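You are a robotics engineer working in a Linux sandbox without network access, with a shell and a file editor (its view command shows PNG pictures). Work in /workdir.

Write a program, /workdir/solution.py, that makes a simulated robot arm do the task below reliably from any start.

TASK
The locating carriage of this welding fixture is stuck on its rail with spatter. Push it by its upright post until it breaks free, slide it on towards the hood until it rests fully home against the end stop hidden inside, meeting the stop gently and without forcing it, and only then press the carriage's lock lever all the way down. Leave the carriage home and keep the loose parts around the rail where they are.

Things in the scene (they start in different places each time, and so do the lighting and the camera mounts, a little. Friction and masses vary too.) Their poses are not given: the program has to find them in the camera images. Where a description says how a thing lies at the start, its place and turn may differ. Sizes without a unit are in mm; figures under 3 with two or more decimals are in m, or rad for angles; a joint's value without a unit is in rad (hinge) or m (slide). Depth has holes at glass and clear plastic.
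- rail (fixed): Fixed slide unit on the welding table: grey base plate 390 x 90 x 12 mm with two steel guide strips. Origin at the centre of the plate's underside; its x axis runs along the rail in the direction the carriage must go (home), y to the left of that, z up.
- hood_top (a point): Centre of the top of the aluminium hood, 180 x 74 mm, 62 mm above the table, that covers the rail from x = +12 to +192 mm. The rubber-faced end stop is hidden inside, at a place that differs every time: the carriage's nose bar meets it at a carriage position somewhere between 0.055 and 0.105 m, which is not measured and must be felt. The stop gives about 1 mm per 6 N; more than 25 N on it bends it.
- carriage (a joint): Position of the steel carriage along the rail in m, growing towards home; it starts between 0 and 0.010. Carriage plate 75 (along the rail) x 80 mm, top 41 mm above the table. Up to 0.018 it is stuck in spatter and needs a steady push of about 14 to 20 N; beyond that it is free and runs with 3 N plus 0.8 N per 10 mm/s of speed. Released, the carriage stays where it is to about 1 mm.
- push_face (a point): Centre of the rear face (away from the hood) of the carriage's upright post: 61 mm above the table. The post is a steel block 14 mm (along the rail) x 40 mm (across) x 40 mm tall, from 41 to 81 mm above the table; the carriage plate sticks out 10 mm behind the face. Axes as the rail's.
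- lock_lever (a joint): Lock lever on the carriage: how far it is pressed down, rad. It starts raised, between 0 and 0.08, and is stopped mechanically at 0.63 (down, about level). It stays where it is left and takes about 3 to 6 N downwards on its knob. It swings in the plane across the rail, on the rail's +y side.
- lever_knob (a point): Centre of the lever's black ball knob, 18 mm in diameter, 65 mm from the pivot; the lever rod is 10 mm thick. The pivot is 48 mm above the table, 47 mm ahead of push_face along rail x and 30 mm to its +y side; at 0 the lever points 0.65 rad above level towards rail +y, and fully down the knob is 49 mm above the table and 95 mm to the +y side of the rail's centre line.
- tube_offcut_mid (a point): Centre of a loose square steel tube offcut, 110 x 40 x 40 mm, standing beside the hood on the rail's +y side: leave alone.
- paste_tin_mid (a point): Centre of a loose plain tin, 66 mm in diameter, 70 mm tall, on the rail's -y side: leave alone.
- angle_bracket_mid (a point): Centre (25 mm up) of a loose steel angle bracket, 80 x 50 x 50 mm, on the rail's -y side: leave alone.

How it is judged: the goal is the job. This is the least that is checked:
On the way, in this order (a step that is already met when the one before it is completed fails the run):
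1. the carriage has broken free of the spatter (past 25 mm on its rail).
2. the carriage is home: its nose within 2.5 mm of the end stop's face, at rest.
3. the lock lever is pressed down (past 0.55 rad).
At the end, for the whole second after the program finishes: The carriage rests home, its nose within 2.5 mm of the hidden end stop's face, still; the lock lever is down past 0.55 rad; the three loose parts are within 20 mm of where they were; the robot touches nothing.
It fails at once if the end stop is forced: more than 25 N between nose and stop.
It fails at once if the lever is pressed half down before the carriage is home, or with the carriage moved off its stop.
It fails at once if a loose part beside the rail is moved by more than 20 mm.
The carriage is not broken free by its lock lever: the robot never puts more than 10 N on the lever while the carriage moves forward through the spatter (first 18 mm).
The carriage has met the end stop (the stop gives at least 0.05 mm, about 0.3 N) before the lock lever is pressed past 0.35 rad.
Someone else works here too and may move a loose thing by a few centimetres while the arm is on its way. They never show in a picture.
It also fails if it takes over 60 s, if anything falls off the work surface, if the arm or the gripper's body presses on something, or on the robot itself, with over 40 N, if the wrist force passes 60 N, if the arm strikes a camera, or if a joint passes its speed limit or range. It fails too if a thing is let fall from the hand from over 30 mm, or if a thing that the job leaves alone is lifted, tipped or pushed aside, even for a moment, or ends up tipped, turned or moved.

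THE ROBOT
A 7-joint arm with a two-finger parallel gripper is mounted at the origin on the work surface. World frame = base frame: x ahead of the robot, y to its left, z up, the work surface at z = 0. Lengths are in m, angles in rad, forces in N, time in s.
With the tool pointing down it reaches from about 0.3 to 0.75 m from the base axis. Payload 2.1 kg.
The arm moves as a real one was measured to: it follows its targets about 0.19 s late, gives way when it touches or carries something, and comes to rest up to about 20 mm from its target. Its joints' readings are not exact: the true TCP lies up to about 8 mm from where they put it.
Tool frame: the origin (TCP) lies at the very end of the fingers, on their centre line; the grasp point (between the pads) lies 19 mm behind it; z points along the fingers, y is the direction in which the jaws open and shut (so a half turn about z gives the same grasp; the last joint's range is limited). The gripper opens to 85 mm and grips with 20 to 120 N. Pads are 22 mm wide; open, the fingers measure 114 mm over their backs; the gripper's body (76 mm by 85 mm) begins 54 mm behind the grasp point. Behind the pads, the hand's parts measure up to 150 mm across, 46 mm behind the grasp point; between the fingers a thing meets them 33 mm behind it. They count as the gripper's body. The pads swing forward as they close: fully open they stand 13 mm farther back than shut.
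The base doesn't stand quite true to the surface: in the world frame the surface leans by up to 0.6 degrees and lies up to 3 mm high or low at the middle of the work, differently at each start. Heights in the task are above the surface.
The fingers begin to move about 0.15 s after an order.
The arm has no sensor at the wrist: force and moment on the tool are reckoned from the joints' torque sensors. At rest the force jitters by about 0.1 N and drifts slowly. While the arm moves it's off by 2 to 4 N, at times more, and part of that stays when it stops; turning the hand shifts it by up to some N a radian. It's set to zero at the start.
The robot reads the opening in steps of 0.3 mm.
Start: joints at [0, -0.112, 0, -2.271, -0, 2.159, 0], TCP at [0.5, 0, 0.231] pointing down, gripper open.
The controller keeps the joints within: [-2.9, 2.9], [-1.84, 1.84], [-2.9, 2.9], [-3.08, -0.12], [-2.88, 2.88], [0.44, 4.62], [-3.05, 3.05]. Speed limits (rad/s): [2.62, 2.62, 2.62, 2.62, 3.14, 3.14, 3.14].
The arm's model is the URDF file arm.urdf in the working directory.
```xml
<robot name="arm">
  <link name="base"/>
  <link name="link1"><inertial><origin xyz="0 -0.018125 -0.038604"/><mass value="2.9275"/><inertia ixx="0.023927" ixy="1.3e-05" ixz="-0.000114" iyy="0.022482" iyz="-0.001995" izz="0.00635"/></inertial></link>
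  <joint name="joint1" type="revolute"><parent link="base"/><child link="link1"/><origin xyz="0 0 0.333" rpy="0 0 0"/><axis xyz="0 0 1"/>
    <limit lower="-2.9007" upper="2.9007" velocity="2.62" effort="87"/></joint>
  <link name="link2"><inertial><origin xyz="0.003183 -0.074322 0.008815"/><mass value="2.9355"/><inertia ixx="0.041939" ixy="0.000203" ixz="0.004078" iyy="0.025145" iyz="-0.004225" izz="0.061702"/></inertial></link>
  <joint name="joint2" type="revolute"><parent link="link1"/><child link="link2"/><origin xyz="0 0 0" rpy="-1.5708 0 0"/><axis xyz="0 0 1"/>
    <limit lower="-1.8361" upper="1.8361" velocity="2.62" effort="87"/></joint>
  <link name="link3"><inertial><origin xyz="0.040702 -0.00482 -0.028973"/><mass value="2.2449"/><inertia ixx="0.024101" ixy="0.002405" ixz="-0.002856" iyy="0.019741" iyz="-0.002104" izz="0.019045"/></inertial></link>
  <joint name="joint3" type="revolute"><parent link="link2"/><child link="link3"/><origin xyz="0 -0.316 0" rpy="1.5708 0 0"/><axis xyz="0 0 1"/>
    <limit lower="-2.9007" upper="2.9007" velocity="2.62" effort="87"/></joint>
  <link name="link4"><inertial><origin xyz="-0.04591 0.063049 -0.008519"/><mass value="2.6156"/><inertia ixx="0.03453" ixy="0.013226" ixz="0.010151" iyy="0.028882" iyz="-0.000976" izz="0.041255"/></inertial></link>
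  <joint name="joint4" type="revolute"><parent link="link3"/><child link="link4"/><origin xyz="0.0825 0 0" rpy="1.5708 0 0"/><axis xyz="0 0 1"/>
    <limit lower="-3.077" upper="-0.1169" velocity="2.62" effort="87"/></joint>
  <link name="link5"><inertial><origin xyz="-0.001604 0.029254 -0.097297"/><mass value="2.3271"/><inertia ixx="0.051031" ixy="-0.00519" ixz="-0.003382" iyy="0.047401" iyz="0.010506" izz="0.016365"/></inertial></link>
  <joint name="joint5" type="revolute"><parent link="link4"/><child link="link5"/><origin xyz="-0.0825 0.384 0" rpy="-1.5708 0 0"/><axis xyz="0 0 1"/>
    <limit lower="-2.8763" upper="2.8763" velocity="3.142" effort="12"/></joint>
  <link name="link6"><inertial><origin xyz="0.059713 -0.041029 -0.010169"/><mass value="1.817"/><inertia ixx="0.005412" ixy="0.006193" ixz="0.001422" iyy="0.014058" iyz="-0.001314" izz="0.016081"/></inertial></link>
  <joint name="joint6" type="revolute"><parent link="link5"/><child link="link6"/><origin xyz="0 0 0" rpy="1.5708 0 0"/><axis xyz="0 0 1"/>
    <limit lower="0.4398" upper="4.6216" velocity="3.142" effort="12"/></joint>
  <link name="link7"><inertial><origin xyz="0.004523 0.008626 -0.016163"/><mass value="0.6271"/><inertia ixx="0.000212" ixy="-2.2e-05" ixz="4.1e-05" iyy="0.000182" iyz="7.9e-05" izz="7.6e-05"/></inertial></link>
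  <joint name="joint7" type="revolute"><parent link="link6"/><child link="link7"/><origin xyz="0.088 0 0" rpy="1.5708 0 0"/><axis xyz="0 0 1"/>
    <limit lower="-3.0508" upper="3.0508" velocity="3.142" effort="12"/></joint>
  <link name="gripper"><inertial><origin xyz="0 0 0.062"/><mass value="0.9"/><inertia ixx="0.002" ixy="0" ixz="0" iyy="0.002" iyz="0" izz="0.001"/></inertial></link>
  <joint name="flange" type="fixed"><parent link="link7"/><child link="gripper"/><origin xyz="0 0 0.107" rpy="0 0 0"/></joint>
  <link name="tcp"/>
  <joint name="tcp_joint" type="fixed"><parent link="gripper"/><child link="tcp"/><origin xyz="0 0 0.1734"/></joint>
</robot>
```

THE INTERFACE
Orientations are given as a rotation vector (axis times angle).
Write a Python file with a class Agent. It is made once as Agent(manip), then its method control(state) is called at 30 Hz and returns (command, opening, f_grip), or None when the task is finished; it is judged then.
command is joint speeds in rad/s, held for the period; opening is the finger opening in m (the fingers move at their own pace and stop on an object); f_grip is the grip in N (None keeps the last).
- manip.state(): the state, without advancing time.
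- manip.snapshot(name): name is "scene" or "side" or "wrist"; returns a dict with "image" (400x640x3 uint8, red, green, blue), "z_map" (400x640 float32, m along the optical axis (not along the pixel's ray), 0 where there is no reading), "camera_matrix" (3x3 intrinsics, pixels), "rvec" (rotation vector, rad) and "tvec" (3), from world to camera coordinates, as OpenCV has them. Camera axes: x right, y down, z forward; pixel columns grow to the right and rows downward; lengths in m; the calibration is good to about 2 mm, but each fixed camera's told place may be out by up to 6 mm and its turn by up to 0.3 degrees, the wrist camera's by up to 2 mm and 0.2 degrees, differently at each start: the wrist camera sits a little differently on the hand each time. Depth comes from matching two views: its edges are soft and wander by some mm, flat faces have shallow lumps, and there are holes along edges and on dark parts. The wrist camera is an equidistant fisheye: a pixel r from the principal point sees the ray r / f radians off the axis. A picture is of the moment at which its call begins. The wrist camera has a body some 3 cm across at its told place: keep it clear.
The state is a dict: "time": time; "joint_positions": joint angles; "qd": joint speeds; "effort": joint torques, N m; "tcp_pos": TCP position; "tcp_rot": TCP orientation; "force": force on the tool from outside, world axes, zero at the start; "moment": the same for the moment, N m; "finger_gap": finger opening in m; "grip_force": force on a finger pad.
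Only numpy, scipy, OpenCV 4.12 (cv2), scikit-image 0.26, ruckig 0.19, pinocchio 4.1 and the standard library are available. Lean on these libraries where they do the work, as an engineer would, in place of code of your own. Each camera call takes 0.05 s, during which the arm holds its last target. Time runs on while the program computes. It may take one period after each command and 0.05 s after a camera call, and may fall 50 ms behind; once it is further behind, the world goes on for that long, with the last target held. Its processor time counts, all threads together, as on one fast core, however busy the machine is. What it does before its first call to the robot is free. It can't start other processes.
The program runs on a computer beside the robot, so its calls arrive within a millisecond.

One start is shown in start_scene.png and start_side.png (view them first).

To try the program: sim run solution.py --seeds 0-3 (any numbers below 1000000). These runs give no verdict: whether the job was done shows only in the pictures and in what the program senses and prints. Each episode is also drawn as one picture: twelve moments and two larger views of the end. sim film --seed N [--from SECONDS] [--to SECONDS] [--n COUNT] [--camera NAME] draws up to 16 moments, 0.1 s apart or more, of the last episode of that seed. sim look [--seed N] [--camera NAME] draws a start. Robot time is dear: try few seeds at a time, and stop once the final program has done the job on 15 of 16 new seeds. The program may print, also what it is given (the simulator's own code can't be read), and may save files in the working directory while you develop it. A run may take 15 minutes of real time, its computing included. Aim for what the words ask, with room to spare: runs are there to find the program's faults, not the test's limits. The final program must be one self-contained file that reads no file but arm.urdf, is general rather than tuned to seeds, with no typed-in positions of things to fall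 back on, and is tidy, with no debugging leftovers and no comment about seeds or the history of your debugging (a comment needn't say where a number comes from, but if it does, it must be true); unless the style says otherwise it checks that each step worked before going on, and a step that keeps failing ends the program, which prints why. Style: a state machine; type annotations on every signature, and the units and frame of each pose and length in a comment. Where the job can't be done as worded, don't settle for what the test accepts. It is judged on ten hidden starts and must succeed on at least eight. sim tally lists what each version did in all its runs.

View /workdir/start_scene.png

View /workdir/start_side.png

```bash
cd /workdir; ls -la; sim --help; sim run --help; sim film --help; sim look --help; nproc; python3 -V
```

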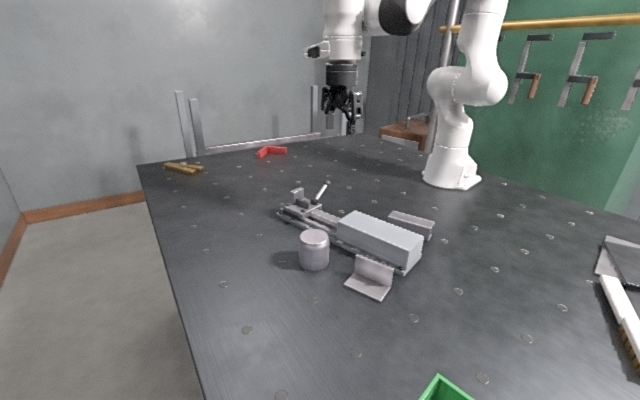

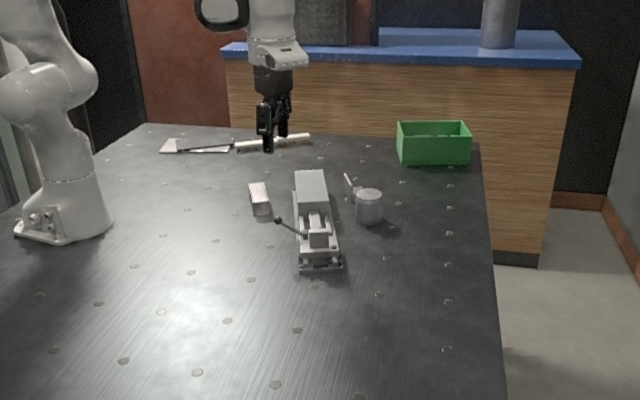

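```text
total 664
drwxr-xr-x  3 agent agent   4096 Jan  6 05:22 .
drwxr-xr-x 23 root  root    4096 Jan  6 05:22 ..
-rw-r--r--  1 agent agent   3548 Jan  1  1970 arm.urdf
drwxr-xr-x  2 agent agent   4096 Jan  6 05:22 pics
-rw-r--r--  1 agent agent 330308 Jan  1  1970 start_scene.png
-rw-r--r--  1 agent agent 328377 Jan  1  1970 start_side.png
usage: sim [-h] {run,look,film,tally} ...

positional arguments:
  {run,look,film,tally}

options:
  -h, --help            show this help message and exit
usage: sim run [-h] [--seeds SEEDS] [--film] program

positional arguments:
  program

options:
  -h, --help     show this help message and exit
  --seeds SEEDS
  --film
usage: sim film [-h] [--seed SEED] [--from START] [--to STOP] [--n N]
                [--camera CAMERA]

options:
  -h, --help       show this help message and exit
  --seed SEED
  --from START
  --to STOP
  --n N
  --camera CAMERA
usage: sim look [-h] [--seed SEED] [--camera CAMERA]

options:
  -h, --help       show this help message and exit
  --seed SEED
  --camera CAMERA
4
Python 3.13.15
```

```bash
cd /workdir; mkdir -p dev data; cat > dev/grab.py <<'E'
import numpy as np, pickle, time, os
class Agent:
    def __init__(s, manip):
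        s.m=manip
    def control(s, st):
        d={n:s.m.snapshot(n) for n in ("scene","side","wrist")}
        d['state']=st
        k=len([f for f in os.listdir('/workdir/data') if f.startswith('start')])
        pickle.dump(d,open(f'/workdir/data/start_{time.time_ns()}.pkl','wb'))
        print(st)
        for n in ("scene","side","wrist"): print(n,d[n]['camera_matrix'],d[n]['rvec'],d[n]['tvec'])
        return None
E
time sim run dev/grab.py --seeds 0-3; ls data pics; sim tally
```

```text
seed 0: ran (1.45 s)
  peaks (forces smoothed over 0.04 s; joint_speed as a share of its limit): {'wrist_N': 0.04, 'joint_speed': 0.0}
  printed:
    {'time': 0.0, 'joint_positions': array([-1.94743575e-05, -1.07266034e-01,  3.72622190e-05, -2.27533343e+00,
           -1.23678705e-07,  2.15867708e+00,  3.65724639e-05]), 'qd': array([-2.78257453e-03, -7.64637897e-04, -2.77706059e-03,  6.79985565e-05,
            1.27030818e-03,  3.94080464e-03, -2.21804830e-04]), 'effort': array([ -0.18072775, -27.93843808,  -0.2593542 ,  23.87411538,
             0.65413546,   2.71801807,   0.0616019 ]), 'tcp_pos': array([4.97474252e-01, 8.29702244e-06, 2.27062339e-01]), 'tcp_rot': array([ 3.14155368e+00, -2.97637422e-05, -1.47501921e-02]), 'force': array([0., 0., 0.]), 'moment': array([-0.00144246, -0.00093304, -0.00216969]), 'grip_force': 0.0, 'finger_gap': 0.085407}
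    scene [[302.97934588   0.         317.2606153 ]
     [  0.         302.97934588 199.6309816 ]
     [  0.           0.           1.        ]] [ 0.74551852  2.32329097 -1.39727471] [ 0.43456533 -0.09428457  1.15366919]
    side [[538.069099     0.         322.68131441]
     [  0.         538.069099   201.9027692 ]
     [  0.           0.           1.        ]] [ 2.04136722  0.21407734 -0.14596276] [-0.56033125  0.03644497  1.27263123]
    wrist [[314.9980125    0.         321.1112797 ]
     [  0.         314.9980125  195.67079419]
     [  0.           0.           1.        ]] [-2.0788323  -2.08055478 -0.27711273] [-0.01973995 -0.51168427  0.24420893]
seed 1: ran (1.45 s)
  peaks (forces smoothed over 0.04 s; joint_speed as a share of its limit): {'wrist_N': 0.03, 'joint_speed': 0.0}
  printed:
    {'time': 0.0, 'joint_positions': array([ 4.06066705e-06, -1.07214884e-01,  4.64229251e-06, -2.27533731e+00,
            6.38709968e-06,  2.15874026e+00, -9.68136437e-06]), 'qd': array([-0.00251588,  0.00030525,  0.00334948,  0.00242182,  0.00184998,
            0.00222934,  0.00104809]), 'effort': array([-1.83731574e-02, -2.76994962e+01, -7.26828855e-02,  2.39872229e+01,
            6.89381302e-01,  2.74740479e+00,  6.04876419e-02]), 'tcp_pos': array([4.97484934e-01, 5.44215551e-06, 2.27040542e-01]), 'tcp_rot': array([-3.14155328e+00, -2.32283188e-05,  1.47373977e-02]), 'force': array([0., 0., 0.]), 'moment': array([ 0.00214107, -0.00489868,  0.00144932]), 'grip_force': 0.0, 'finger_gap': 0.085407}
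    scene [[302.97934588   0.         317.2606153 ]
     [  0.         302.97934588 199.6309816 ]
     [  0.           0.           1.        ]] [ 0.71538914  2.36811258 -1.42968272] [ 0.47367929 -0.11222151  1.13517306]
    side [[538.069099     0.         322.68131441]
     [  0.         538.069099   201.9027692 ]
     [  0.           0.           1.        ]] [ 2.02580351  0.24174857 -0.17029856] [-0.54432702  0.04321862  1.29049215]
    wrist [[314.9980125    0.         321.1112797 ]
     [  0.         314.9980125  195.67079419]
     [  0.           0.           1.        ]] [-2.07883711 -2.08056001 -0.27710425] [-0.01973896 -0.51168687  0.24420474]
seed 2: ran (1.45 s)
  peaks (forces smoothed over 0.04 s; joint_speed as a share of its limit): {'wrist_N': 0.03, 'joint_speed': 0.0}
  printed:
    {'time': 0.0, 'joint_positions': array([ 3.57607320e-05, -1.07251070e-01,  1.97244350e-05, -2.27534011e+00,
           -1.90307877e-05,  2.15875734e+00,  5.88697234e-06]), 'qd': array([ 0.00171065,  0.00113944,  0.00169611, -0.00239099,  0.00131686,
            0.00089617,  0.00055693]), 'effort': array([-2.16754790e-01, -2.79844347e+01, -3.31366868e-01,  2.38558782e+01,
            6.61932017e-01,  2.71629723e+00,  2.57623564e-02]), 'tcp_pos': array([4.97492367e-01, 2.38121447e-05, 2.27058742e-01]), 'tcp_rot': array([ 3.14154027e+00,  9.44105360e-05, -1.46580714e-02]), 'force': array([0., 0., 0.]), 'moment': array([ 0.00053922,  0.00281316, -0.00153215]), 'grip_force': 0.0, 'finger_gap': 0.085407}
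    scene [[302.97934588   0.         317.2606153 ]
     [  0.         302.97934588 199.6309816 ]
     [  0.           0.           1.        ]] [ 0.67184846  2.34531054 -1.43356398] [ 0.45390355 -0.06851747  1.13514941]
    side [[538.069099     0.         322.68131441]
     [  0.         538.069099   201.9027692 ]
     [  0.           0.           1.        ]] [ 2.01668757  0.25435891 -0.11949969] [-0.5657489   0.03929681  1.26453336]
    wrist [[314.9980125    0.         321.1112797 ]
     [  0.         314.9980125  195.67079419]
     [  0.           0.           1.        ]] [-2.07883122 -2.08055374 -0.27711482] [-0.01973781 -0.51168055  0.24420612]
seed 3: ran (1.45 s)
  peaks (forces smoothed over 0.04 s; joint_speed as a share of its limit): {'wrist_N': 0.03, 'joint_speed': 0.0}
  printed:
    {'time': 0.0, 'joint_positions': array([ 1.29861038e-05, -1.07285474e-01, -4.03403305e-06, -2.27536055e+00,
            3.82911945e-05,  2.15871763e+00,  1.31513078e-05]), 'qd': array([ 2.24484471e-04,  1.73906622e-03, -5.05296925e-04, -1.44472886e-03,
            1.43445815e-04, -2.22358798e-03, -6.03302541e-05]), 'effort': array([ -0.06753043, -28.17629604,  -0.18653656,  23.75082335,
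             0.65864156,   2.71862471,   0.06850043]), 'tcp_pos': array([4.97476080e-01, 1.15759207e-05, 2.27063287e-01]), 'tcp_rot': array([-3.14152618e+00,  4.01497082e-05,  1.46984397e-02]), 'force': array([0., 0., 0.]), 'moment': array([-0.00142498, -0.00198098, -0.00302926]), 'grip_force': 0.0, 'finger_gap': 0.085407}
    scene [[302.97934588   0.         317.2606153 ]
     [  0.         302.97934588 199.6309816 ]
     [  0.           0.           1.        ]] [ 0.69928634  2.3296431  -1.47673638] [ 0.47097742 -0.05931425  1.14085315]
    side [[538.069099     0.         322.68131441]
     [  0.         538.069099   201.9027692 ]
     [  0.           0.           1.        ]] [ 2.03535095  0.26719994 -0.13248647] [-0.55787119  0.00890255  1.2687037 ]
    wrist [[314.9980125    0.         321.1112797 ]
     [  0.         314.9980125  195.67079419]
     [  0.           0.           1.        ]] [-2.07882886 -2.08055173 -0.27711855] [-0.01973938 -0.51167763  0.24421452]
4 run
data:
start_1799212976781135257.pkl
start_1799212976840414220.pkl
start_1799212976850014807.pkl
start_1799212976863768036.pkl

pics:
version 1, dev/grab.py: 4 runs, on seeds 0-3; peak wrist force 0 N, highest fall 0 mm, largest shift of a thing to be left alone 0 mm
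The program as it stands hasn't run.

real	0m4.052s
user	0m0.025s
sys	0m0.004s
```

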